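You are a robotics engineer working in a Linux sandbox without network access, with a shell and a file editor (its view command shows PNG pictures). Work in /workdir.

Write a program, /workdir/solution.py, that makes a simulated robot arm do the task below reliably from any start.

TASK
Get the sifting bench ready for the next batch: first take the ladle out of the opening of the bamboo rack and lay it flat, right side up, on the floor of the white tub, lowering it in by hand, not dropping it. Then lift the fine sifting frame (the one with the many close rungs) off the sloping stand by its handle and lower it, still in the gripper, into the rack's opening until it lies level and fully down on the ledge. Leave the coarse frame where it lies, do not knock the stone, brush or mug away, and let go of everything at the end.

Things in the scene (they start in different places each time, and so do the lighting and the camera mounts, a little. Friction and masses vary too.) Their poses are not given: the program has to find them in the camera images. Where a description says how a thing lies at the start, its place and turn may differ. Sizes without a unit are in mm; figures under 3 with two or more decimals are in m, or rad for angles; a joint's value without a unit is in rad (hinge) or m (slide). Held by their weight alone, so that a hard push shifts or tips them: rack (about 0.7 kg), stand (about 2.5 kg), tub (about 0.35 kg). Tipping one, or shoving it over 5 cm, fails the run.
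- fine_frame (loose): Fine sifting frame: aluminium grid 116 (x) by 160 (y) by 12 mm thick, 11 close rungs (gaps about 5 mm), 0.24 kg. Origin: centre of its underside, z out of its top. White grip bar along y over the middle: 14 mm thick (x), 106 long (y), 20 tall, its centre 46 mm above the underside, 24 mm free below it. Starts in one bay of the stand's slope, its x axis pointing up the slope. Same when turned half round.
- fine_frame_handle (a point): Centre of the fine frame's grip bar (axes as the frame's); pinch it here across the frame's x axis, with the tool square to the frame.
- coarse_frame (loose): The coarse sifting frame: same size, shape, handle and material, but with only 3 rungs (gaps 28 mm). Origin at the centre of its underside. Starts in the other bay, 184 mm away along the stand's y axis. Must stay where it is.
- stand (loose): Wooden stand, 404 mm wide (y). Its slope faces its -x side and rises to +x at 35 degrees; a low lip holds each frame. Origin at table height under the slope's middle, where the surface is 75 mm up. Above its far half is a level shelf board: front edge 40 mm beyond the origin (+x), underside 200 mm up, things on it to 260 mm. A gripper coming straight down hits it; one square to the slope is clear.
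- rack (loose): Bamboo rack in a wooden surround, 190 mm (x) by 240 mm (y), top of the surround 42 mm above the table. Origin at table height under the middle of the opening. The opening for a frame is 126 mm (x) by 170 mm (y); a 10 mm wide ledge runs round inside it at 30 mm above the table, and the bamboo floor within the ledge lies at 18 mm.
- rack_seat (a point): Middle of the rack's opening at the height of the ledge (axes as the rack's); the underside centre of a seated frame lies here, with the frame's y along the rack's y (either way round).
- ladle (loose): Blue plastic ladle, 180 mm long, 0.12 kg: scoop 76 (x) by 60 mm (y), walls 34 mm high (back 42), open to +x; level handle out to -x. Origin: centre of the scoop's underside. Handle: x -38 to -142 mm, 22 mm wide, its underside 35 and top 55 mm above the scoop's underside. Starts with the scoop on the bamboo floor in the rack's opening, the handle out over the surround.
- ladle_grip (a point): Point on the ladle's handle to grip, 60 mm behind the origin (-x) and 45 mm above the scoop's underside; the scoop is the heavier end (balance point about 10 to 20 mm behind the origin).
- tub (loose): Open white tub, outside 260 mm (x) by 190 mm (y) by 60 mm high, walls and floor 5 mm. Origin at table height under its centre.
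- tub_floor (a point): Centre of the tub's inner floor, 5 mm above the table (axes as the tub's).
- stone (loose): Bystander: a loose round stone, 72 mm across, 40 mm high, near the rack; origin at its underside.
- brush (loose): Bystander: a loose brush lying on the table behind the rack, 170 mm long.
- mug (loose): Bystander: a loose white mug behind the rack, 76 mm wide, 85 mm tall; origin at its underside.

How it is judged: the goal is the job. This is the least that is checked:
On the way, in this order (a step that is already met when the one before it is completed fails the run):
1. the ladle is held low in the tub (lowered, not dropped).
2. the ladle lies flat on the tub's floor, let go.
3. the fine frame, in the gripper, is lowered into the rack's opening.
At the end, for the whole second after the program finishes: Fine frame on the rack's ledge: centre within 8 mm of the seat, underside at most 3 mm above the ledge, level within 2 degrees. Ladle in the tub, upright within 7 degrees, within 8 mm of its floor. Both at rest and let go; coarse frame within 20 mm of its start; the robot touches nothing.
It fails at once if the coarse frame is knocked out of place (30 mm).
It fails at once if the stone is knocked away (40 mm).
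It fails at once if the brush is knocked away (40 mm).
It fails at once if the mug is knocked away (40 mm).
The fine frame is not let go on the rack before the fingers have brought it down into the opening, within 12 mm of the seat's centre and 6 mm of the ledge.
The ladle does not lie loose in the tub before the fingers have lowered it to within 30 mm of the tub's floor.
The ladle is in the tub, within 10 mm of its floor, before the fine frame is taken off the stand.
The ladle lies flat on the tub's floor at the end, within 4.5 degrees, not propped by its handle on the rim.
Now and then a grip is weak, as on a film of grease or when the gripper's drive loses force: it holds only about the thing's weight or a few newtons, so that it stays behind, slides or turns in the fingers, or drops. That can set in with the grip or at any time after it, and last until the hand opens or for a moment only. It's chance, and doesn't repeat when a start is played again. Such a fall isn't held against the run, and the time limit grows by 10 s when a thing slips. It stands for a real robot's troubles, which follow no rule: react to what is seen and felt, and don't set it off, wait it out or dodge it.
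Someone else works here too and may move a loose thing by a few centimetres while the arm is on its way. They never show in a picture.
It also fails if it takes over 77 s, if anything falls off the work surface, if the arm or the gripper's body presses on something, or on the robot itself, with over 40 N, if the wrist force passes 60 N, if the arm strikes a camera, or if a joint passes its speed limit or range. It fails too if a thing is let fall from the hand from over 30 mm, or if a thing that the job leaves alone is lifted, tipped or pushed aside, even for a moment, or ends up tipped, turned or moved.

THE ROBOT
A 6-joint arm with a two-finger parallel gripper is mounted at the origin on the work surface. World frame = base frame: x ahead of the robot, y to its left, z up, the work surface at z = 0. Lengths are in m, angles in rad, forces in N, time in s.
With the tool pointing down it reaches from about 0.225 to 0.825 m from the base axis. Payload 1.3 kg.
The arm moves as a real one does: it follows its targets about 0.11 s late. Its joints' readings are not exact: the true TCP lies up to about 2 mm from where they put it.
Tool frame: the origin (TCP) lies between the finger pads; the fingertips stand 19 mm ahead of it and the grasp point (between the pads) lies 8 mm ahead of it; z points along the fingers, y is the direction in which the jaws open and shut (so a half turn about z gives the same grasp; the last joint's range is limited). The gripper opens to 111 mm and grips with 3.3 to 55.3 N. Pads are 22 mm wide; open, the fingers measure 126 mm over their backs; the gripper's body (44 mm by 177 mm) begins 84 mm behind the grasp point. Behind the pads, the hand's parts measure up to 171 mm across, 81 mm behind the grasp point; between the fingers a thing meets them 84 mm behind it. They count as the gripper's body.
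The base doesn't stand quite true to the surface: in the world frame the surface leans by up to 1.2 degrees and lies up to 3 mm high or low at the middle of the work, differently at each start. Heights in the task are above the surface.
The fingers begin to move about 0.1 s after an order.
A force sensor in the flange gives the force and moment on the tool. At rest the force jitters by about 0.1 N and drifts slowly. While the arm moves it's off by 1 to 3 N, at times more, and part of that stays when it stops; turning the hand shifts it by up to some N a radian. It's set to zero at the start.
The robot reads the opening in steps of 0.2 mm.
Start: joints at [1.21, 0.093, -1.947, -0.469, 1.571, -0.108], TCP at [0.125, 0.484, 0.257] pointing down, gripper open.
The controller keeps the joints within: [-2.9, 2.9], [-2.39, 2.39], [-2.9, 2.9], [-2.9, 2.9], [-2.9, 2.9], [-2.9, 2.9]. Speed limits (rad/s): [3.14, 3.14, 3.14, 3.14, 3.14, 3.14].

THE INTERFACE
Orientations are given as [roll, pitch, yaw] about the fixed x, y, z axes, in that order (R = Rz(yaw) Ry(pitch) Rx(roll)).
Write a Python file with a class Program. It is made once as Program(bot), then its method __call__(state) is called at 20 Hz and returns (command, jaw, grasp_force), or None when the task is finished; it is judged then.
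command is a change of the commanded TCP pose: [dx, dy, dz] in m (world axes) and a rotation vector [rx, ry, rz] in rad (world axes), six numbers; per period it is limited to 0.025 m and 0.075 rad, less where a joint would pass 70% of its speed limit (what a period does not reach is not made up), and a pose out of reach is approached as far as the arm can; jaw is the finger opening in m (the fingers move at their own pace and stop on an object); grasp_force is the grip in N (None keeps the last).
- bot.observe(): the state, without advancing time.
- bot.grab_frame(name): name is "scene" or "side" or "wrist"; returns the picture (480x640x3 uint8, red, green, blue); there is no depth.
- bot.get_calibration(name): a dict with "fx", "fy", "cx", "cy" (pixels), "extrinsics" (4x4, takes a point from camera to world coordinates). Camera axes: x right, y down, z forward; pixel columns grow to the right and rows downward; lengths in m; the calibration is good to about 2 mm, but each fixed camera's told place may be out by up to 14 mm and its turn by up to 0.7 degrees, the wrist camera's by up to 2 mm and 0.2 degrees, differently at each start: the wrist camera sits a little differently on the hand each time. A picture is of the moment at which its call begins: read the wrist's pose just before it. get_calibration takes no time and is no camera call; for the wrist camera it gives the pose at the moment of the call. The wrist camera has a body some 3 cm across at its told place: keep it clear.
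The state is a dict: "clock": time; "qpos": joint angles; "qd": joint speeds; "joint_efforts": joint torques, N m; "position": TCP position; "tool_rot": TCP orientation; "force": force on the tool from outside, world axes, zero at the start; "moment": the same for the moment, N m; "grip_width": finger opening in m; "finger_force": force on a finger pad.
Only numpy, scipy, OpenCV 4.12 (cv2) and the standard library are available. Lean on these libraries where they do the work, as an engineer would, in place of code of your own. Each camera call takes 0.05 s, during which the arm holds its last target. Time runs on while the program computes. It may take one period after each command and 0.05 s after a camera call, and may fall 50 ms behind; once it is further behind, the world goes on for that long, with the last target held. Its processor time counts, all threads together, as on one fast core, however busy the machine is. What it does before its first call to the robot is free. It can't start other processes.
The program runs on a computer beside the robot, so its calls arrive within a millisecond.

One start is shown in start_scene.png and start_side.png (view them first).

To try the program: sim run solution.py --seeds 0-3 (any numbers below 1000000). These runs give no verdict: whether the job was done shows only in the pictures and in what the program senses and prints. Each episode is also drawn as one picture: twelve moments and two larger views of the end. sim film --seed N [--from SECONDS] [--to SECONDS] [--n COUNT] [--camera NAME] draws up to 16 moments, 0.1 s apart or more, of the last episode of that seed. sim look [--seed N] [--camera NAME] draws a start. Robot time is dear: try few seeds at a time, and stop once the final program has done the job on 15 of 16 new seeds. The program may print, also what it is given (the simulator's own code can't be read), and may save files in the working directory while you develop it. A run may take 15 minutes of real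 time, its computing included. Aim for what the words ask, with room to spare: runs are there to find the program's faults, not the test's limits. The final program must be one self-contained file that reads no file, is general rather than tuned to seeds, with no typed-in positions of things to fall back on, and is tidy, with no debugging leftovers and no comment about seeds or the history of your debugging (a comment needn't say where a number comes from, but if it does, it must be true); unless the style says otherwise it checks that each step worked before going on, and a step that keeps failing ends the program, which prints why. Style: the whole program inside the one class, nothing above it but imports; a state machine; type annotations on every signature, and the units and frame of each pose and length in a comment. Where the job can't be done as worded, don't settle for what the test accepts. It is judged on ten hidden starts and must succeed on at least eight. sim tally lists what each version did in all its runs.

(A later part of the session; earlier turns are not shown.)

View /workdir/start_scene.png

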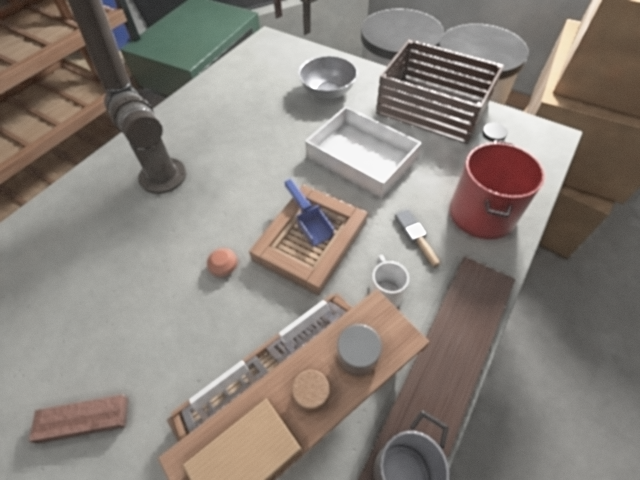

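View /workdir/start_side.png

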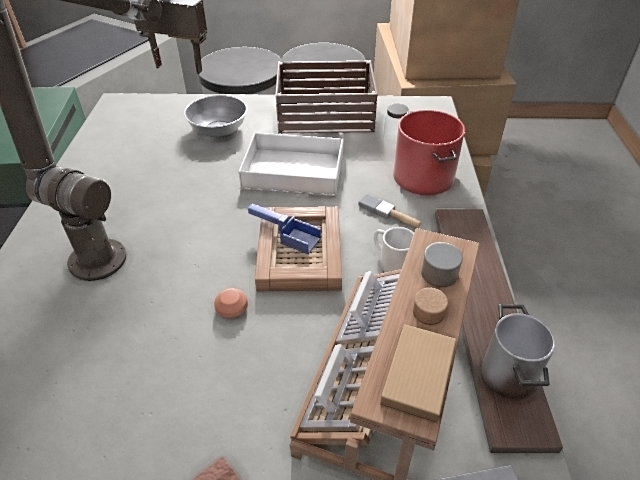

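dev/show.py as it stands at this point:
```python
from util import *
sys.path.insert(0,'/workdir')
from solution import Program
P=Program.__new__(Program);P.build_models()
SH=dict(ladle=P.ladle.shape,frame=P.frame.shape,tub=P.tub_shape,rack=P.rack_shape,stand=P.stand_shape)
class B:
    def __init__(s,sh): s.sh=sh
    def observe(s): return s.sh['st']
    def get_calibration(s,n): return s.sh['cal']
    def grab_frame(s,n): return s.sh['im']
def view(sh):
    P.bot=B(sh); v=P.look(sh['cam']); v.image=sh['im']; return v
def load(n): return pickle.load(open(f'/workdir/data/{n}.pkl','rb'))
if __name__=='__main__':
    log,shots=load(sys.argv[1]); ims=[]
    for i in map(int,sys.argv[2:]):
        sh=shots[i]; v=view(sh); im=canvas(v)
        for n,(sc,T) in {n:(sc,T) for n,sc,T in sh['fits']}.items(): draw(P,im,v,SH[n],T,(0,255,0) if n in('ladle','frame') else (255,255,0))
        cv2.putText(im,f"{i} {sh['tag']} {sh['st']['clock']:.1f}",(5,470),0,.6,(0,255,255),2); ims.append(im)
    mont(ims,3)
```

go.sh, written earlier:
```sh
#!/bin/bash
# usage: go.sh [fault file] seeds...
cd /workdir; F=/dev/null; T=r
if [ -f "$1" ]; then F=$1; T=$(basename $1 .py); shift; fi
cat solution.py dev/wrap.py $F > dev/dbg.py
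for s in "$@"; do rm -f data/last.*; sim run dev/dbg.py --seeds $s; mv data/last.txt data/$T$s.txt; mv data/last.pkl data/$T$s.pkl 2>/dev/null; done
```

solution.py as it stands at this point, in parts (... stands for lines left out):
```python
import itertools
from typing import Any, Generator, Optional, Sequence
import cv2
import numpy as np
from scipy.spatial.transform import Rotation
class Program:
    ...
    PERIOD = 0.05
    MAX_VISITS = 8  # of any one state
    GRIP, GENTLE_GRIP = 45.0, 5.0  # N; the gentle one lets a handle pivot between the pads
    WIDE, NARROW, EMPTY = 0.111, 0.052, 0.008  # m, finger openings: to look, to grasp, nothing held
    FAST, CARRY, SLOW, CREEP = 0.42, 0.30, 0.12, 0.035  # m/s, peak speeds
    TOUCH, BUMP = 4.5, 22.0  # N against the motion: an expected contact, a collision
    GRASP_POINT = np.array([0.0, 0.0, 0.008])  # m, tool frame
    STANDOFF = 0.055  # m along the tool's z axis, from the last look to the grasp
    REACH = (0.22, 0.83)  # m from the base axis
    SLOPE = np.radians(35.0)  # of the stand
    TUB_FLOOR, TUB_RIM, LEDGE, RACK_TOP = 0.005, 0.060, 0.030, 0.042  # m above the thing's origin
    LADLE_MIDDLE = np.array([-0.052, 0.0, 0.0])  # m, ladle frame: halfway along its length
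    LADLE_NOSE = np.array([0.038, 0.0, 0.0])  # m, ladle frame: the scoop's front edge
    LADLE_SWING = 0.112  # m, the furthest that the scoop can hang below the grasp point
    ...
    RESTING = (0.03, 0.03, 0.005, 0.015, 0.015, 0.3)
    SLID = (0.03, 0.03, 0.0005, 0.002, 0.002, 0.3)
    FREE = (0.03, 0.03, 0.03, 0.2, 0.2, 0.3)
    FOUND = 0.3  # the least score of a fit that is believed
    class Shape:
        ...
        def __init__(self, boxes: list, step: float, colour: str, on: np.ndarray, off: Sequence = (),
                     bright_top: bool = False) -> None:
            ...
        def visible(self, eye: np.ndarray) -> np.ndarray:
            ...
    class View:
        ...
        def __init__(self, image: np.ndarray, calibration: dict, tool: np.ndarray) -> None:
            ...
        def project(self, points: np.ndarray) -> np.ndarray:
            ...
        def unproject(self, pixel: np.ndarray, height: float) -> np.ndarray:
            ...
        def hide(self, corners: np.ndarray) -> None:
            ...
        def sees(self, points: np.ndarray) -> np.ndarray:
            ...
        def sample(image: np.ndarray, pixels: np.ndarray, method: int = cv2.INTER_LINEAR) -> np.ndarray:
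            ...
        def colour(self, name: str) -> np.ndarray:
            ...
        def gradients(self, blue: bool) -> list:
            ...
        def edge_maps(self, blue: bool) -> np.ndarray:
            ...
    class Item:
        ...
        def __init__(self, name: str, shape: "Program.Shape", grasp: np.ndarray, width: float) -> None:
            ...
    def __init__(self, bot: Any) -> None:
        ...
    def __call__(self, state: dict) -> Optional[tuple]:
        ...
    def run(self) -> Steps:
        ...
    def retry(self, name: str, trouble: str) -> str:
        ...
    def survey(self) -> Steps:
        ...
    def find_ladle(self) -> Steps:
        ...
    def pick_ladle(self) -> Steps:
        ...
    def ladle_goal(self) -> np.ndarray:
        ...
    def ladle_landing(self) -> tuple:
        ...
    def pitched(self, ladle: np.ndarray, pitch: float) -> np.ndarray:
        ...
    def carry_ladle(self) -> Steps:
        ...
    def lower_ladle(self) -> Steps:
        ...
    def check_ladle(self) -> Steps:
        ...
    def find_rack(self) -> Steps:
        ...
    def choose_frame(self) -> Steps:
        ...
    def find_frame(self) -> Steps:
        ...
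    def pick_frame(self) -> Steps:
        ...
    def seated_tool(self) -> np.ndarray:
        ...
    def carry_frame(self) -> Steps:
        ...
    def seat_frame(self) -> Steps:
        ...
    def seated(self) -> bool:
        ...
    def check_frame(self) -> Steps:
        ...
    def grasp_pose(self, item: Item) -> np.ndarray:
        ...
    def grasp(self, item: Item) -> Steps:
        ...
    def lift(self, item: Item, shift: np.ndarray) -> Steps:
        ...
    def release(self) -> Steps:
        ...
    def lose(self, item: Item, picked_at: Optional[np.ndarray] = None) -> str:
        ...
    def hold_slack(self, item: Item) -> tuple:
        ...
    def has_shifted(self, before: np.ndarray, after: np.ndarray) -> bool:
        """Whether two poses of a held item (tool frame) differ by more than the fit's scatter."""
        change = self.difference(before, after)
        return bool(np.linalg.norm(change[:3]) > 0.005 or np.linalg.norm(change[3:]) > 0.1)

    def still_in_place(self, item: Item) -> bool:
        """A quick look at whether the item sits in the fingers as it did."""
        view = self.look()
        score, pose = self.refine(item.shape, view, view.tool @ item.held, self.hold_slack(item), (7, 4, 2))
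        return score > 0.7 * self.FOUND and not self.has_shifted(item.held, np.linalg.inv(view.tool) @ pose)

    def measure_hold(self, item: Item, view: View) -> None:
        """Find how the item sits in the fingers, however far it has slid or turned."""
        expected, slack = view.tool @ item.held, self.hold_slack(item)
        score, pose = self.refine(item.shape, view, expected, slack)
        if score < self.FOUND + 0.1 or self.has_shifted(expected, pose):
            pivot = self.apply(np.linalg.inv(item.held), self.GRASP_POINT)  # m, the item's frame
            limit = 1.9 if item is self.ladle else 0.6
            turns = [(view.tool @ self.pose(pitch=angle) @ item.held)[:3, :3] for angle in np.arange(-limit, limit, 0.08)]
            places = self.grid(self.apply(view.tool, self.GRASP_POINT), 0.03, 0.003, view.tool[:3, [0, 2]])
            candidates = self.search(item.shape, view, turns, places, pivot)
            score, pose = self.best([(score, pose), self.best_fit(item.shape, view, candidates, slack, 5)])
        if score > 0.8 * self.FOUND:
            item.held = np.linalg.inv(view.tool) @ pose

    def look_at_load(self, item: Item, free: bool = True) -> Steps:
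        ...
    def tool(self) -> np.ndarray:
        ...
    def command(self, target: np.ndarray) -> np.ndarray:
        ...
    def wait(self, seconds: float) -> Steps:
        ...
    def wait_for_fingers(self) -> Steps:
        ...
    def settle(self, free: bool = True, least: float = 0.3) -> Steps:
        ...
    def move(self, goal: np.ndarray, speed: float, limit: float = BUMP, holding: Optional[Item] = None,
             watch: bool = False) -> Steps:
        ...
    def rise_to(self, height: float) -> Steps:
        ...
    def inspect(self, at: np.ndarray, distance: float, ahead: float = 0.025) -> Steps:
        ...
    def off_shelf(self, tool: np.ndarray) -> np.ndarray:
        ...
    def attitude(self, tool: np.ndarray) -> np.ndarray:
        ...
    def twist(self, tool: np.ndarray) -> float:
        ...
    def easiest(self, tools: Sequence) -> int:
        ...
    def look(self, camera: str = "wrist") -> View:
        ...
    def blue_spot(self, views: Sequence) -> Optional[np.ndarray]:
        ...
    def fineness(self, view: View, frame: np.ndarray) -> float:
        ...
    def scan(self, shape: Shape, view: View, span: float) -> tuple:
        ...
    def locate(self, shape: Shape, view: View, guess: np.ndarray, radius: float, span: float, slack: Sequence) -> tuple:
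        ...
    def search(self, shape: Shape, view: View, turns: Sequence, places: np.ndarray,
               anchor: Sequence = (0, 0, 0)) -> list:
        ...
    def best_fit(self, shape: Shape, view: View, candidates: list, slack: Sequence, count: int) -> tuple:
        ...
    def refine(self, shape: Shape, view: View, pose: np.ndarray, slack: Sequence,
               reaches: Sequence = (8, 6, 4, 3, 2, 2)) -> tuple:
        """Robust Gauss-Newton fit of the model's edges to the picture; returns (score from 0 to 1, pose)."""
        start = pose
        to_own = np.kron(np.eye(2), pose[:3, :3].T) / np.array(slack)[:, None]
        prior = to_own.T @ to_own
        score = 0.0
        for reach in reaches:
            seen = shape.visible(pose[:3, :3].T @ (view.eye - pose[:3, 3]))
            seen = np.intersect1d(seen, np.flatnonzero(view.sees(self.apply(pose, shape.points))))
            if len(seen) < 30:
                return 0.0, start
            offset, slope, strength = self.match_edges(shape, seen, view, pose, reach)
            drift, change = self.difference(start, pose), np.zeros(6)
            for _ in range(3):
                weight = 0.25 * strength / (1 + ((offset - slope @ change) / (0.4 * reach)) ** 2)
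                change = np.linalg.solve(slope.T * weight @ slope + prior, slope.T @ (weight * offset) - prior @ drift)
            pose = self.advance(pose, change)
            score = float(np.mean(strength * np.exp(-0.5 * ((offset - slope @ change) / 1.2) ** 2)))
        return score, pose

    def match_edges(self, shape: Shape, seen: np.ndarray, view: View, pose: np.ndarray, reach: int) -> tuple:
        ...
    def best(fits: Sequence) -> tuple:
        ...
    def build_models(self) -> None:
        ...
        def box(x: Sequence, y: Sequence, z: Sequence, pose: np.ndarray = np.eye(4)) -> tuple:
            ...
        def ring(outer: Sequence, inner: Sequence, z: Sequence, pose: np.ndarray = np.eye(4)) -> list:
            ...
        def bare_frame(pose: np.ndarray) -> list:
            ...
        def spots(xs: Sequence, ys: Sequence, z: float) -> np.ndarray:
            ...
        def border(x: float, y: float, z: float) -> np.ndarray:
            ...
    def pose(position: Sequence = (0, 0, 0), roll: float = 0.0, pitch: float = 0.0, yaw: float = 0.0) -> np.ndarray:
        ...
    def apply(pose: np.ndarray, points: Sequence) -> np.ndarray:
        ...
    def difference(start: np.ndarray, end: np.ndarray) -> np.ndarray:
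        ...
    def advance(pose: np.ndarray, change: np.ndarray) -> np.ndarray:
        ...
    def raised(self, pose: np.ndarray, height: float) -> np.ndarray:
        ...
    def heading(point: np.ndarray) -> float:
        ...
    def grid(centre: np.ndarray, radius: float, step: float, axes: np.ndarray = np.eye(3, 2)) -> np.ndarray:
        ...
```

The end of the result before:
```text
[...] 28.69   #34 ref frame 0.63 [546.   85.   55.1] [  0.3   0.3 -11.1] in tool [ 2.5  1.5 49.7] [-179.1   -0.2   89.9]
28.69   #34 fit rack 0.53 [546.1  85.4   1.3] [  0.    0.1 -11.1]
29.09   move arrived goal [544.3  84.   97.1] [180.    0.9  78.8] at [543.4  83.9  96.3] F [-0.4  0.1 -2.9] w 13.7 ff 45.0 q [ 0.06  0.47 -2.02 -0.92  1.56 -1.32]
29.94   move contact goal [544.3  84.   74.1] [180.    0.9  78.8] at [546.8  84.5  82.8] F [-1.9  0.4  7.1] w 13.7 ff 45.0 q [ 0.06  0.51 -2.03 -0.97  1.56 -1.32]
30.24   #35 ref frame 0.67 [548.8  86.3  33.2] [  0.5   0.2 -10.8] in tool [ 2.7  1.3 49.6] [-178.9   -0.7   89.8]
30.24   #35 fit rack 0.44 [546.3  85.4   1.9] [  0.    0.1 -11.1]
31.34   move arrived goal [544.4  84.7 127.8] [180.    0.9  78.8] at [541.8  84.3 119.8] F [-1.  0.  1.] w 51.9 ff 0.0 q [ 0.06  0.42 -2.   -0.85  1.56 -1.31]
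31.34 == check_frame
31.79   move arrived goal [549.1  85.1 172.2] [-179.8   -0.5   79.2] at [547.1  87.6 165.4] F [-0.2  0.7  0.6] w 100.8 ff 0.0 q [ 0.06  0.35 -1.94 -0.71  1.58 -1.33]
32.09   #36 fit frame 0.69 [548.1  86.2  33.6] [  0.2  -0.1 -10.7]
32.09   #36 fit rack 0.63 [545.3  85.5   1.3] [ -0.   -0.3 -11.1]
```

```bash
cd /workdir; python3 dev/show.py r0 3 5 8 14 15 21 24 26 32 33 34 36
```

View /workdir/m.png

View /workdir/pics/film_25_0.png

```text
Traceback (most recent call last):
  File "/workdir/dev/show.py", line 18, in <module>
    for n,(sc,T) in {n:(sc,T) for n,sc,T in sh['fits']}.items(): draw(P,im,v,SH[n],T,(0,255,0) if n in('ladle','frame') else (255,255,0))
                                                                 ~~~~^^^^^^^^^^^^^^^^^^^^^^^^^^^^^^^^^^^^^^^^^^^^^^^^^^^^^^^^^^^^^^^^^^^^
  File "/workdir/dev/util.py", line 8, in draw
    ok=view.sees(uv)
  File "/workdir/solution.py", line 119, in sees
    return self.sample(self.clear, self.project(points)[None], cv2.INTER_NEAREST)[0] > 0
                                   ~~~~~~~~~~~~^^^^^^^^
  File "/workdir/solution.py", line 101, in project
    local = (points - self.eye) @ self.axes
             ~~~~~~~^~~~~~~~~~
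ValueError: operands could not be broadcast together with shapes (202,2) (3,)
```

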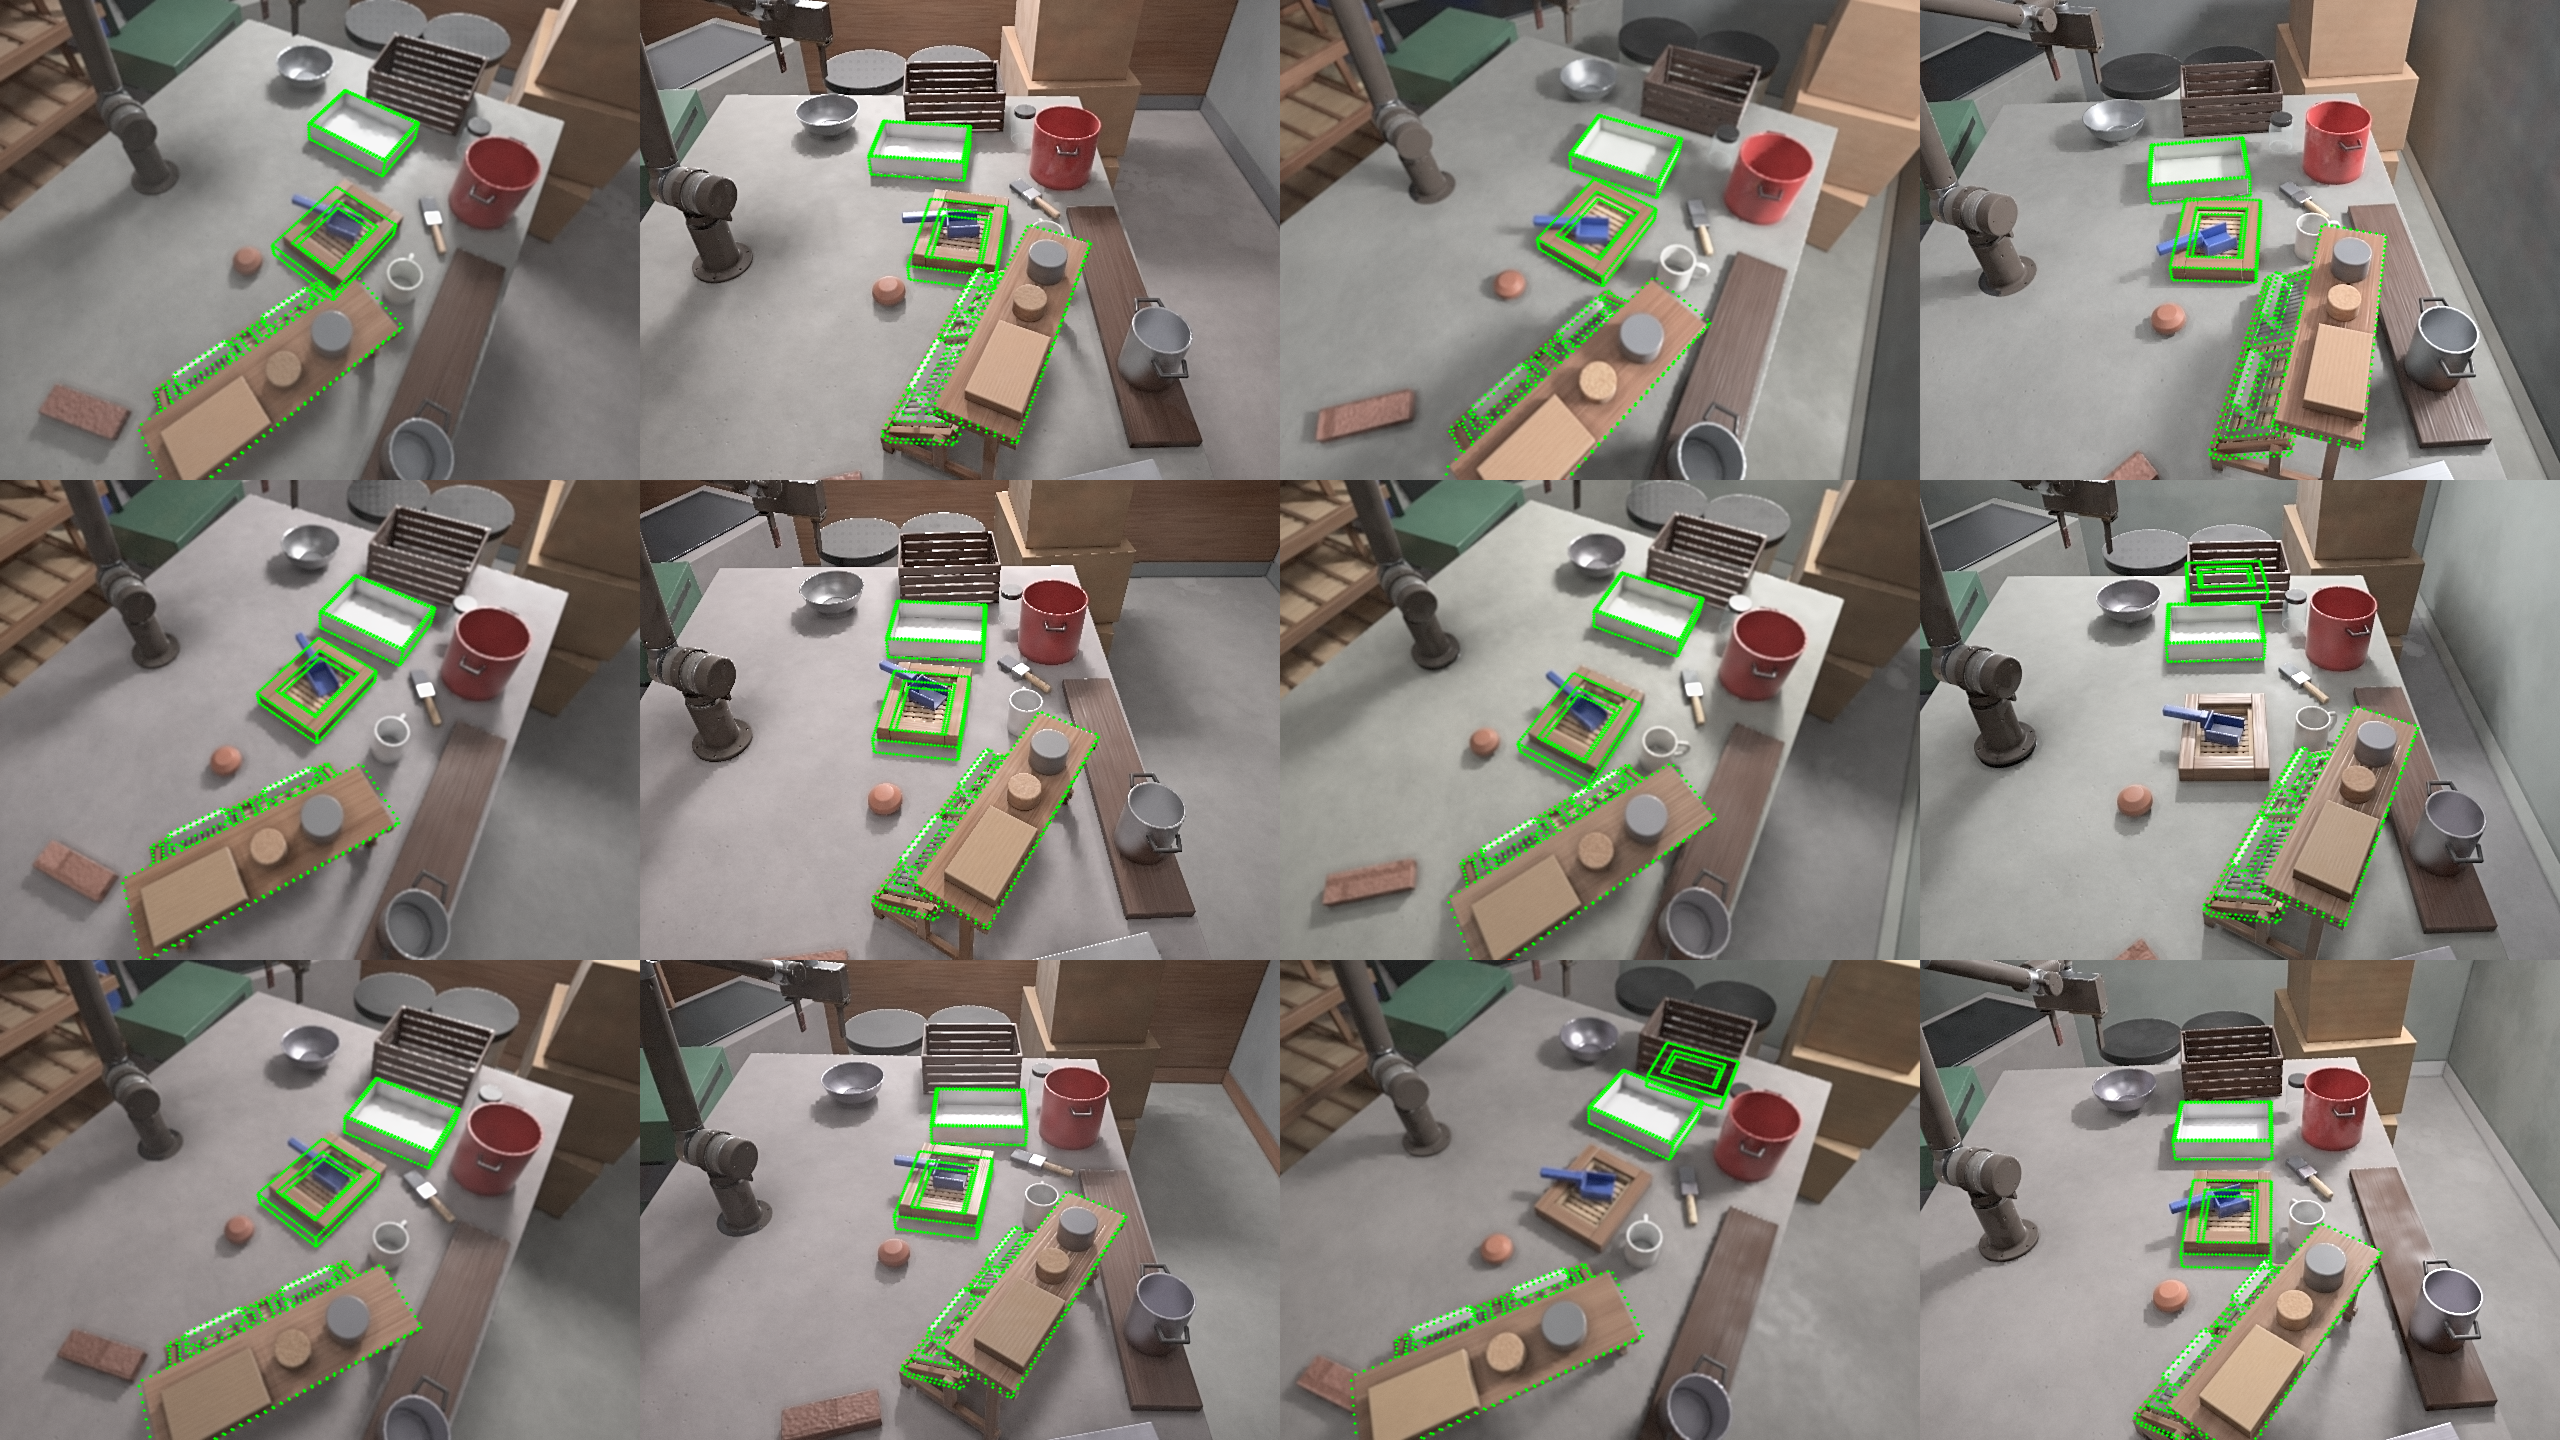

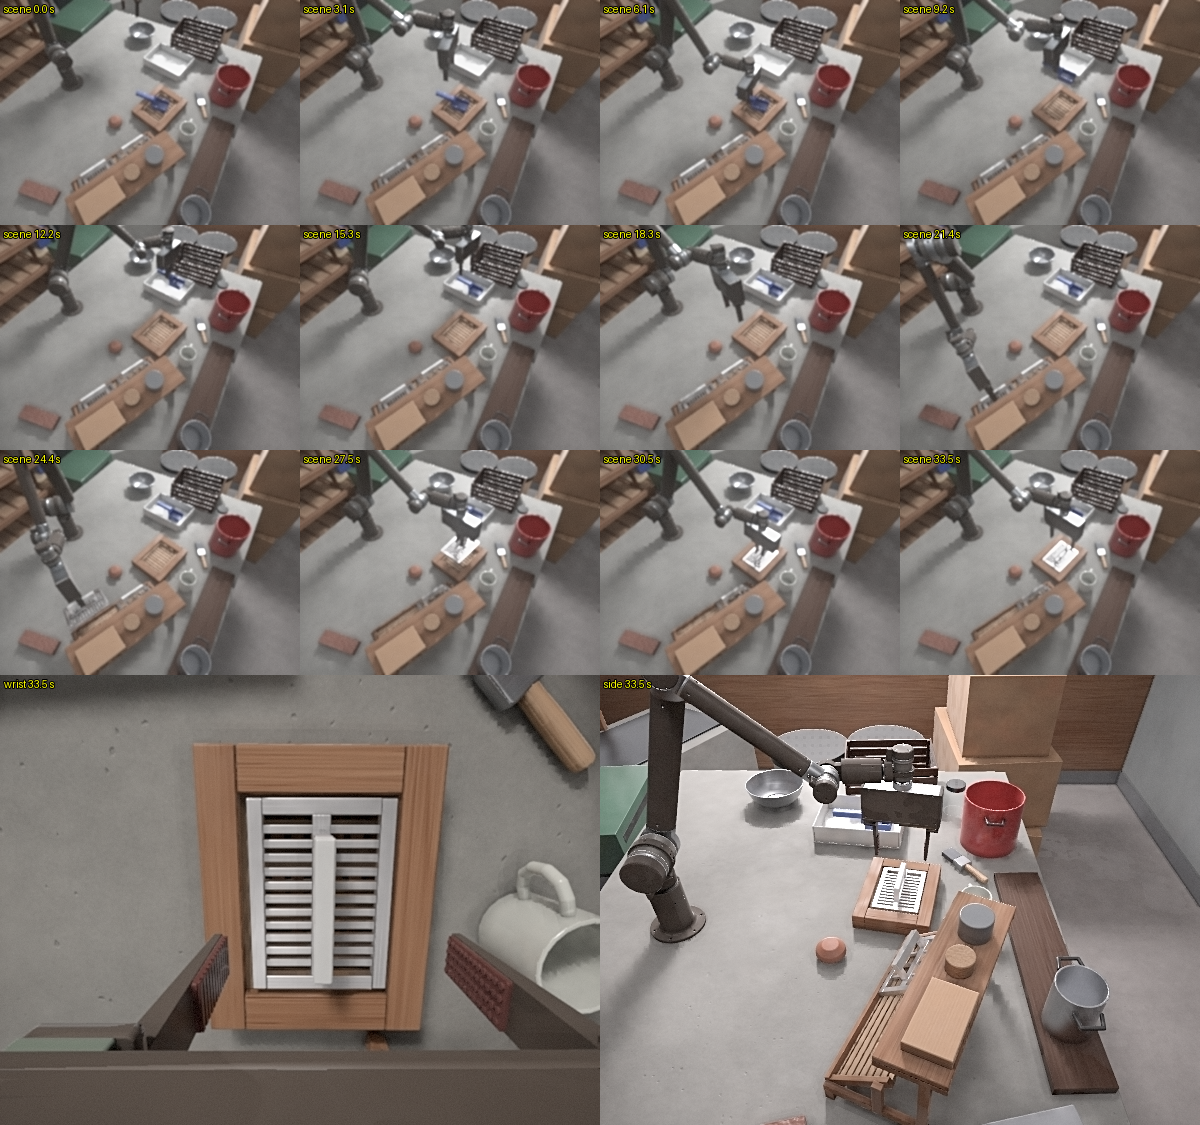

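```bash
cd /workdir; sed -i 's/ok=view.sees(uv)/ok=view.sees(P.apply(pose,shape.points[s]))/' dev/util.py; python3 dev/show.py r0 3 5 8 14 15 21 24 26 32 33 34 35
```

View /workdir/m.png

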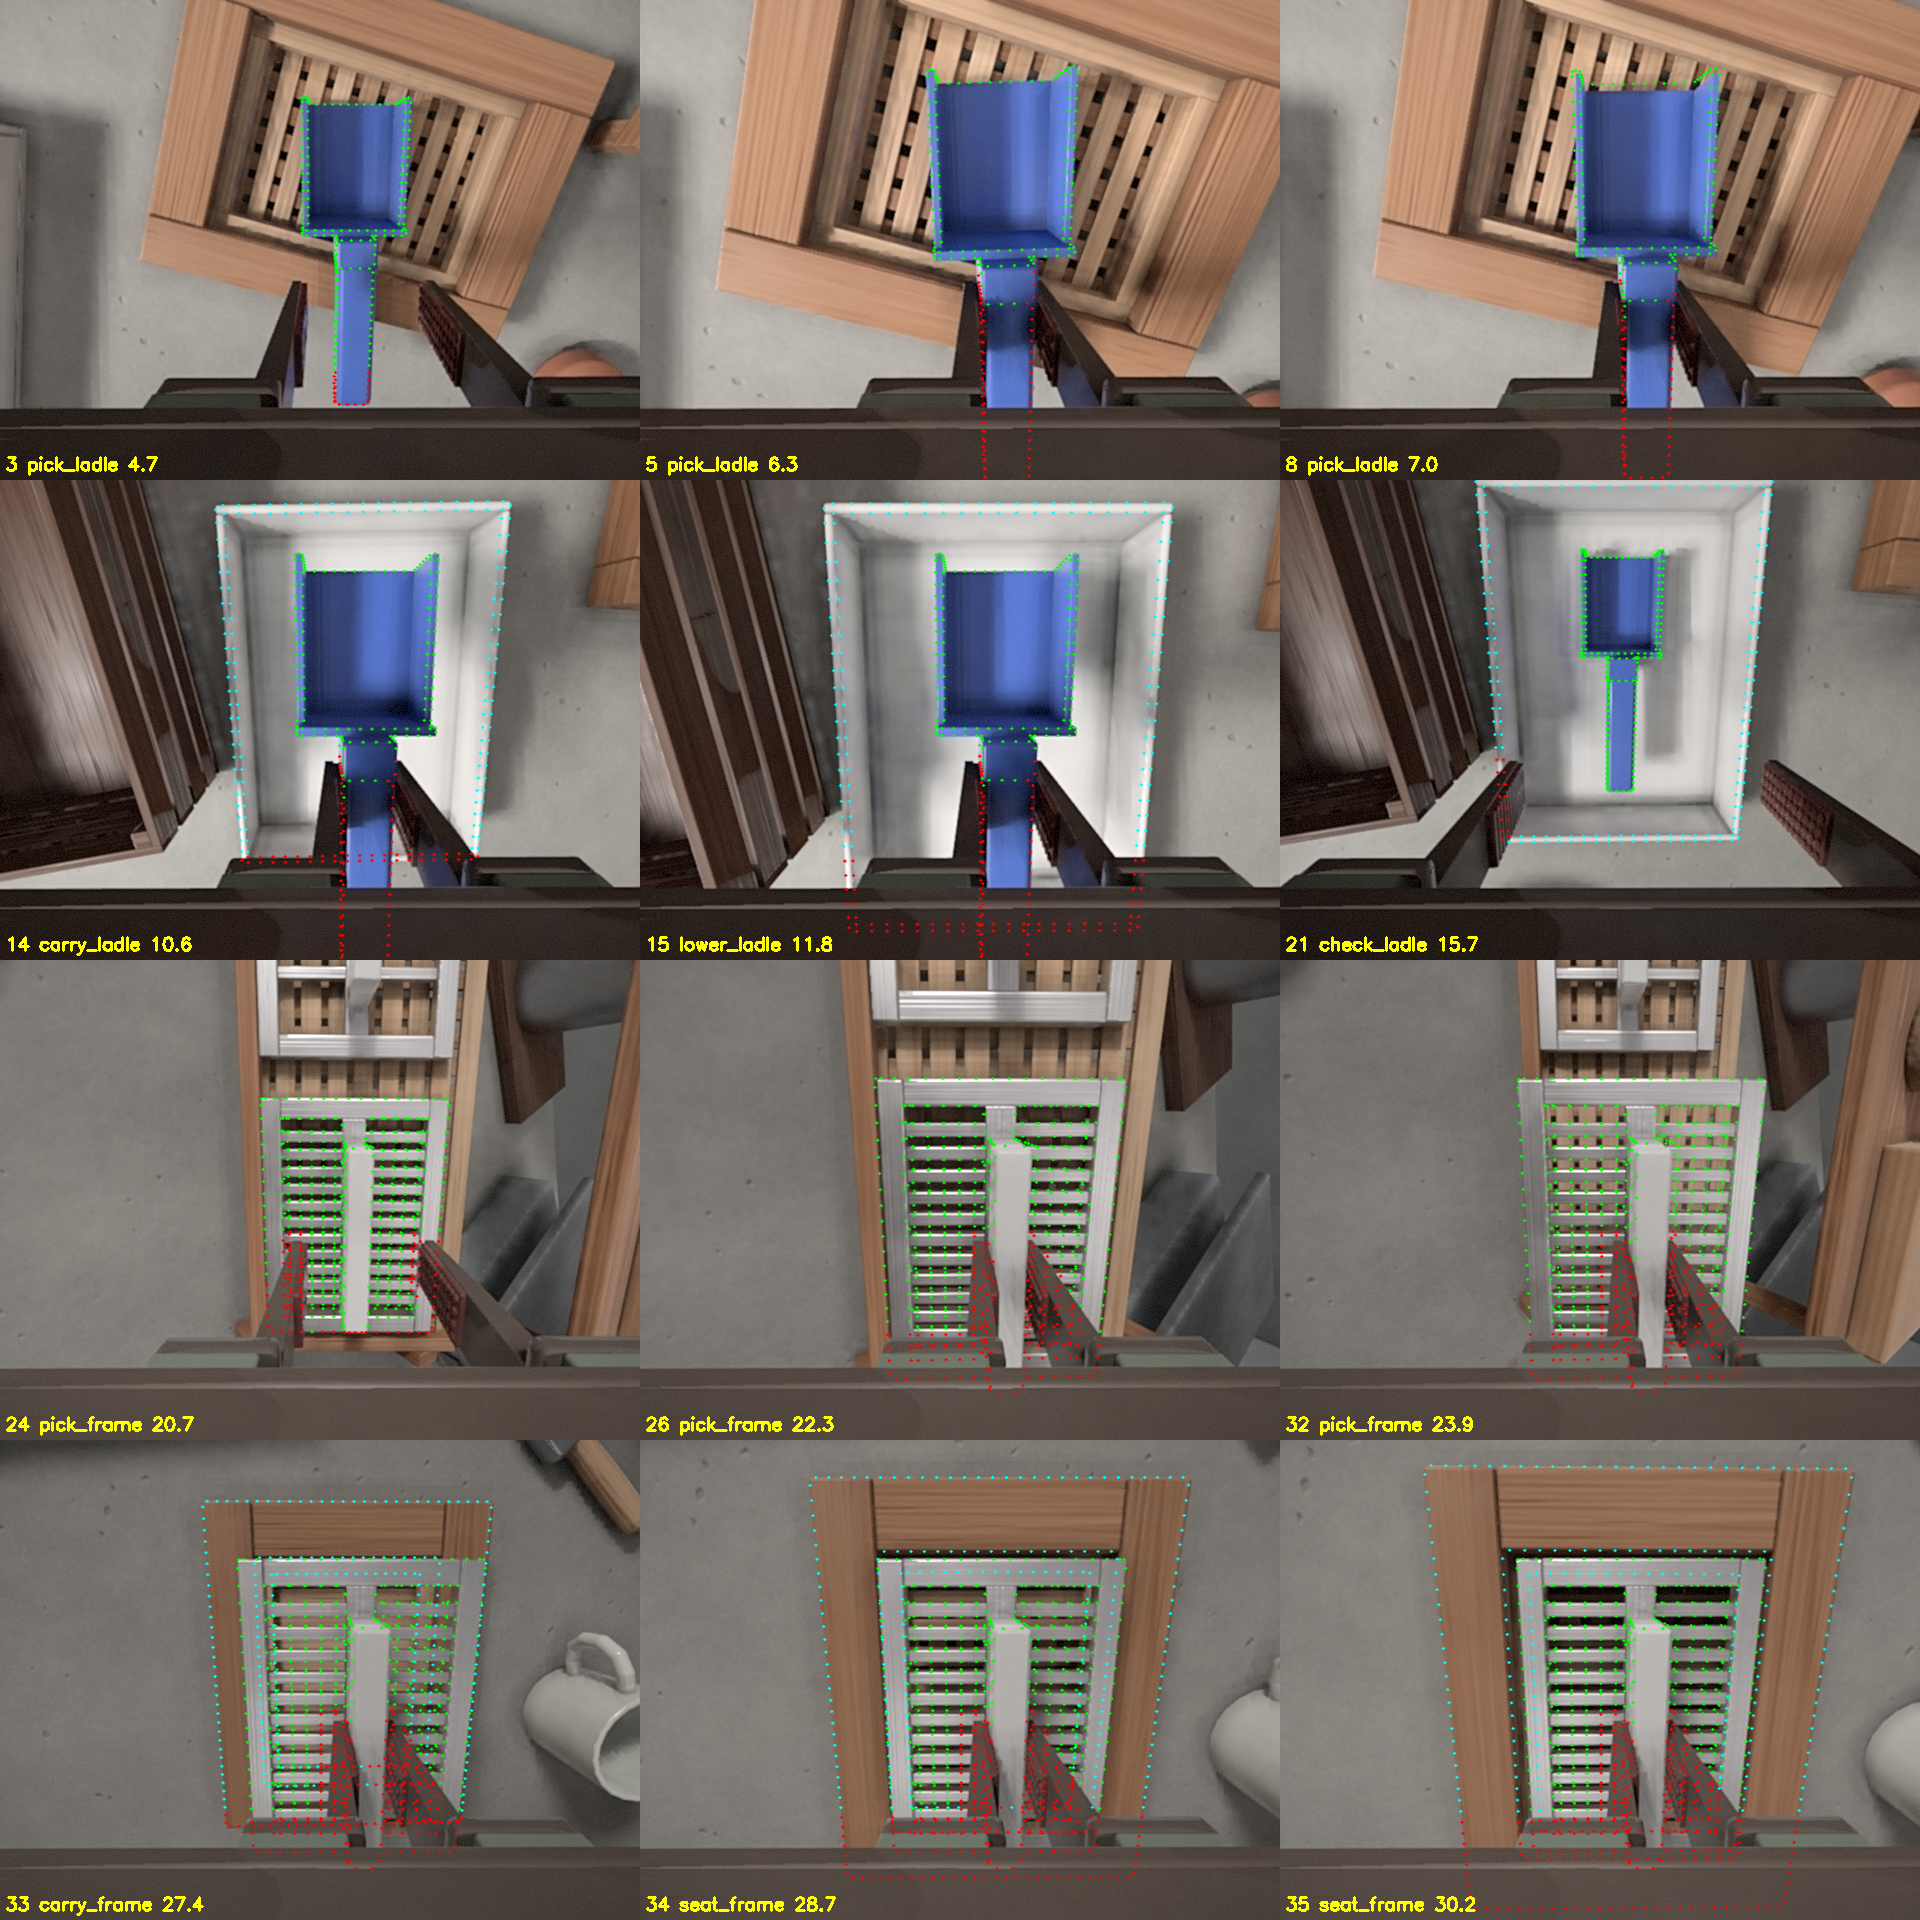

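```bash
cd /workdir; python3 - <<'E'
s=open('solution.py').read()
s=s.replace('''        """Whether two poses of a held item (tool frame) differ by more than the fit's scatter."""
        change = self.difference(before, after)
        return bool(np.linalg.norm(change[:3]) > 0.005 or np.linalg.norm(change[3:]) > 0.1)''','''        """Whether two poses of a held item (tool frame) differ by more than the give of the pads."""
        slide = self.apply(after @ np.linalg.inv(before), self.GRASP_POINT) - self.GRASP_POINT
        return bool(np.linalg.norm(slide) > 0.006 or np.linalg.norm(self.difference(before, after)[3:]) > 0.17)''')
s=s.replace("self.hold_slack(item), (7, 4, 2))","self.hold_slack(item))")
s=s.replace("(8, 6, 4, 3, 2, 2)","(10, 7, 5, 3, 2, 2)")
s=s.replace("self.has_shifted(expected, pose):","self.has_shifted(item.held, np.linalg.inv(view.tool) @ pose):")
open('solution.py','w').write(s)
E
python3 - <<'E'
import sys; sys.path.insert(0,'dev')
from show import *
log,shots=load('r0')
for c,st,T,j in log:
    if 28.6<st['clock']<30.8 or 13<st['clock']<14.3: print(round(st['clock'],2),(T[:3,3]*1000).round(1),((st['position']-T[:3,3])*1000).round(1),st['force'].round(1),st['grip_width'])
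E
dev/go.sh 1 2 3 4 5 6 | grep -v '^1 run'
```

```text
13.07 [418.9 422.7  71.8] [ 0.3 -1.  -0.3] [ 6.1 -7.3 -0.5] 0.021816000000000002
13.12 [418.9 422.7  71.4] [ 0.3 -1.1  0.1] [ 5.9 -7.5 -0.5] 0.021816000000000002
13.17 [418.9 422.7  70.7] [ 0.3 -1.1  0.7] [ 5.8 -7.3 -0.3] 0.021816000000000002
13.22 [418.9 422.7  69.8] [ 0.3 -1.   1.4] [ 5.8 -7.5 -0.3] 0.021816000000000002
13.27 [418.9 422.7  68.7] [ 0.3 -1.   2.1] [ 5.6 -7.3 -0.6] 0.021816000000000002
13.32 [418.9 422.7  67.4] [ 0.3 -1.1  2.6] [ 5.8 -7.8 -0.4] 0.021816000000000002
13.37 [418.9 422.7  65.9] [ 0.2 -1.1  3.1] [ 5.5 -7.2 -0.5] 0.021816000000000002
13.42 [418.9 422.7  64.4] [ 0.2 -1.1  3.5] [ 5.5 -6.9 -0.3] 0.021816000000000002
13.47 [418.9 422.7  62.7] [ 0.2 -1.1  3.8] [ 5.2 -7.  -0.4] 0.021816000000000002
13.52 [418.9 422.7  61.1] [ 0.2 -1.1  3.9] [ 5.3 -6.6 -0.3] 0.021816000000000002
13.57 [418.9 422.7  59.5] [ 0.2 -1.2  4. ] [ 5.3 -7.1 -0.7] 0.021816000000000002
13.62 [418.9 422.7  57.9] [ 0.2 -1.2  3.9] [ 5.6 -7.2 -0.9] 0.021816000000000002
13.67 [418.9 422.7  56.5] [ 0.5 -0.9  4.4] [ 5.2 -7.9  1.7] 0.021816000000000002
13.72 [418.9 422.7  60.7] [ 1.3 -0.1  0. ] [ 4.3 -7.8  4.6] 0.021816000000000002
13.77 [418.9 422.7  60.7] [ 1.9  0.4 -0.1] [ 4.2 -7.7  7.2] 0.021816000000000002
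13.82 [418.9 422.7  60.7] [ 2.   0.3 -0.1] [ 5.  -7.3  5.7] 0.021816000000000002
13.87 [418.9 422.7  60.7] [ 1.9  0.3 -0.1] [ 5.5 -6.7  5.8] 0.021816000000000002
13.92 [418.9 422.7  60.7] [ 0.4 -1.  -2.3] [ 4.8 -8.1  1. ] 0.02525
13.97 [418.9 422.7  60.7] [-1.  -2.4 -4.3] [ 4.5 -7.8 -0.5] 0.031512
14.02 [418.9 422.7  60.7] [-0.2 -1.4 -2.6] [ 5.9 -6.5  1.9] 0.038986
14.07 [418.9 422.7  60.7] [-0.6 -1.9 -3.2] [ 5.4 -7.   1.3] 0.04646
14.12 [418.9 422.7  60.7] [-1.  -2.4 -4.2] [ 5.6 -7.7 -0.2] 0.050096
14.17 [418.9 422.7  60.7] [-0.3 -1.5 -2.7] [ 6.  -6.4  2. ] 0.051308
14.22 [418.9 422.7  60.7] [-0.7 -1.9 -3.4] [ 5.5 -7.6  0.9] 0.051712
14.27 [418.9 422.7  60.7] [-1.  -2.3 -4. ] [ 5.1 -7.8 -0.2] 0.051914
28.64 [543.8  83.6 104.6] [ 0.4 -0.2  0.3] [-0.5  0.2 -2.5] 0.013736
28.69 [544.2  83.5 103.7] [-0.  -0.1  1.1] [-0.4  0.3 -2.6] 0.013736
28.79 [544.2  83.7 101. ] [-0.  -0.3  3.9] [-0.1  0.4 -2.4] 0.013736
28.84 [544.3  83.9  98.2] [-0.1 -0.5  6.2] [-0.6  0.3 -2.4] 0.013736
28.89 [544.3  84.   97.1] [-0.  -0.7  5.8] [-0.4 -0.2 -1.9] 0.013736
28.94 [544.3  84.   97.1] [-0.3 -0.4  3.3] [ 0.   0.5 -2. ] 0.013736
28.99 [544.3  84.   97.1] [-0.9 -0.1  0.7] [-0.1  0.3 -3. ] 0.013736
29.04 [544.3  84.   97.1] [-1.3 -0.1 -0.8] [-0.7  0.4 -3.4] 0.013736
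29.09 [544.3  84.   97. ] [-0.9 -0.1 -0.7] [-0.4  0.1 -2.9] 0.013736
29.14 [544.3  84.   96.6] [-0.5 -0.1 -0. ] [-0.1 -0.1 -2.3] 0.013736
29.19 [544.3  84.   96.1] [-0.5 -0.   0.5] [-0.6 -0.2 -2.6] 0.013736
29.24 [544.3  84.   95.3] [-0.6 -0.   1.1] [-1.  -0.1 -2.8] 0.013736
29.29 [544.3  84.   94.3] [-0.2  0.   2. ] [-0.3  0.  -2.6] 0.013736
29.34 [544.3  84.   93.1] [-0.1 -0.   2.6] [-0.6  0.3 -2.4] 0.013736
29.39 [544.3  84.   91.8] [0.  0.  3.2] [-0.8  0.4 -2.8] 0.013736
29.44 [544.3  84.   90.4] [-0.1 -0.   3.5] [-0.5  0.3 -2.5] 0.013736
29.49 [544.3  84.   88.8] [-0.3 -0.   3.7] [-0.7  0.5 -2.7] 0.013736
29.54 [544.3  84.   87.2] [-0.3 -0.   4. ] [-0.9  0.9 -2.9] 0.013736
29.59 [544.3  84.   85.6] [-0.3 -0.   4.2] [-1.2  0.6 -2.7] 0.013736
29.64 [544.3  84.   84. ] [-0.3 -0.   4.3] [-0.4  0.4 -3.3] 0.013736
29.69 [544.3  84.   82.4] [-0.3 -0.   4.3] [-0.4  0.2 -3.2] 0.013736
29.74 [544.3  84.   80.8] [-0.3 -0.   4.2] [-0.1  0.7 -2.7] 0.013736
29.79 [544.3  84.   79.4] [-0.4 -0.1  4. ] [-1.6  0.6 -1.9] 0.013736
29.84 [544.3  84.   78.1] [0.5 0.2 4.8] [-1.   0.3  0.4] 0.013736
29.89 [544.3  84.   82.8] [1.6 0.4 0. ] [-2.2  0.2  4.7] 0.013736
29.94 [544.3  84.   82.8] [2.5 0.5 0. ] [-1.9  0.4  7.1] 0.013736
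29.99 [544.3  84.   82.8] [2.5 0.5 0. ] [-0.9  0.4  5.2] 0.013736
30.04 [544.3  84.   82.8] [2.5 0.5 0. ] [-0.4  0.1  6. ] 0.013736
30.09 [544.3  84.   82.8] [2.4 0.5 0. ] [0.8 0.2 5.5] 0.013736
30.14 [544.3  84.   82.8] [2.4 0.5 0. ] [0.6 0.4 6. ] 0.013736
30.19 [544.3  84.   82.8] [ 2.4  0.5 -0. ] [0.9 0.3 5.9] 0.013736
30.24 [544.3  84.   82.8] [ 2.4  0.5 -0. ] [1.  0.3 5.9] 0.013736
30.34 [544.3  84.   82.8] [2.4 0.5 0. ] [1.1 0.4 5.9] 0.013736
30.39 [544.3  84.   82.8] [2.4 0.5 0. ] [1.  0.2 5.8] 0.013736
30.44 [544.3  84.   82.8] [ 0.6 -0.7 -1.9] [-0.3 -0.5  0. ] 0.01717
30.49 [544.3  84.   82.8] [-0.8 -0.6 -3.3] [-0.9  0.3 -1.2] 0.023634
30.54 [544.3  84.   82.8] [ 0.6 -0.5 -1.6] [ 0.5 -0.1  1.7] 0.030906
30.59 [544.3  84.   82.8] [-0.5 -0.1 -2.7] [-0.5  0.2  0. ] 0.038784
30.64 [544.3  84.   82.8] [-1.1 -0.3 -3.4] [-1.1  0.2 -1. ] 0.04646
30.69 [544.3  84.   82.8] [ 0.  -0.4 -2.1] [-0.   0.2  1.4] 0.050096
30.74 [544.3  84.   82.8] [-0.9 -0.1 -3. ] [-1.5  1.   0.1] 0.051308
30.79 [544.3  84.   82.8] [-1.1 -0.2 -3.3] [-1.   0.6 -0.2] 0.051712
seed 1: ran (55.23 s, 1.43 s of it while the program computed)
  peaks (forces smoothed over 0.04 s; joint_speed as a share of its limit): {'wrist_N': 6.52, 'joint_speed': 0.69}
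  printed:
    28.6 s: the frame did not go down onto the ledge; going on with carry_frame.
    32.2 s: the frame did not go down onto the ledge; going on with carry_frame.
    35.7 s: the frame did not go down onto the ledge; going on with carry_frame.
    39.3 s: the frame did not go down onto the ledge; going on with carry_frame.
    42.9 s: the frame did not go down onto the ledge; going on with carry_frame.
    46.6 s: the frame did not go down onto the ledge; going on with carry_frame.
    50.2 s: the frame did not go down onto the ledge; going on with carry_frame.
    53.8 s: the frame did not go down onto the ledge; going on with carry_frame.
    Giving up: carry_frame has been tried 8 times; the frame did not go down onto the ledge.
seed 1 drawn, picture: /workdir/pics/film_26_1.png
seed 2: ran (35.06 s, 1.36 s of it while the program computed)
  peaks (forces smoothed over 0.04 s; joint_speed as a share of its limit): {'wrist_N': 4.53, 'joint_speed': 0.69}; upsets: ['tub was moved 19 mm at 9.5 s']
  printed:
    10.4 s: the ladle is not over the middle of the tub; going on with carry_ladle.
    Done after 33.6 s.
seed 2 drawn, picture: /workdir/pics/film_27_2.png
seed 3: ran (59.43 s, 1.32 s of it while the program computed)
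  peaks (forces smoothed over 0.04 s; joint_speed as a share of its limit): {'wrist_N': 9.39, 'joint_speed': 0.68}; upsets: ['tub was moved 25 mm at 9.6 s']
  printed:
    11.0 s: the ladle is not over the middle of the tub; going on with carry_ladle.
    30.6 s: the frame did not go down onto the ledge; going on with carry_frame.
    34.5 s: the frame did not go down onto the ledge; going on with carry_frame.
    38.2 s: the frame did not go down onto the ledge; going on with carry_frame.
    42.0 s: the frame did not go down onto the ledge; going on with carry_frame.
    45.9 s: the frame did not go down onto the ledge; going on with carry_frame.
    50.2 s: the frame did not go down onto the ledge; going on with carry_frame.
    54.1 s: the frame did not go down onto the ledge; going on with carry_frame.
    58.0 s: the frame did not go down onto the ledge; going on with carry_frame.
    Giving up: carry_frame has been tried 8 times; the frame did not go down onto the ledge.
seed 3 drawn, picture: /workdir/pics/film_28_3.png
seed 4: ran (32.29 s, 1.34 s of it while the program computed)
  peaks (forces smoothed over 0.04 s; joint_speed as a share of its limit): {'wrist_N': 4.39, 'joint_speed': 0.66}
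  printed:
    Done after 30.9 s.
seed 4 drawn, picture: /workdir/pics/film_29_4.png
seed 5: ran (33.41 s, 1.16 s of it while the program computed)
  peaks (forces smoothed over 0.04 s; joint_speed as a share of its limit): {'wrist_N': 8.49, 'joint_speed': 0.68}
  printed:
    Done after 32.0 s.
seed 5 drawn, picture: /workdir/pics/film_30_5.png
seed 6: ran (40.97 s, 1.67 s of it while the program computed)
  peaks (forces smoothed over 0.04 s; joint_speed as a share of its limit): {'wrist_N': 9.36, 'joint_speed': 0.65}
  printed:
    8.1 s: the ladle has slipped out of the fingers; going on with find_ladle.
    17.7 s: the tub has been moved; going on with carry_ladle.
    Done after 39.5 s.
seed 6 drawn, picture: /workdir/pics/film_31_6.png
```

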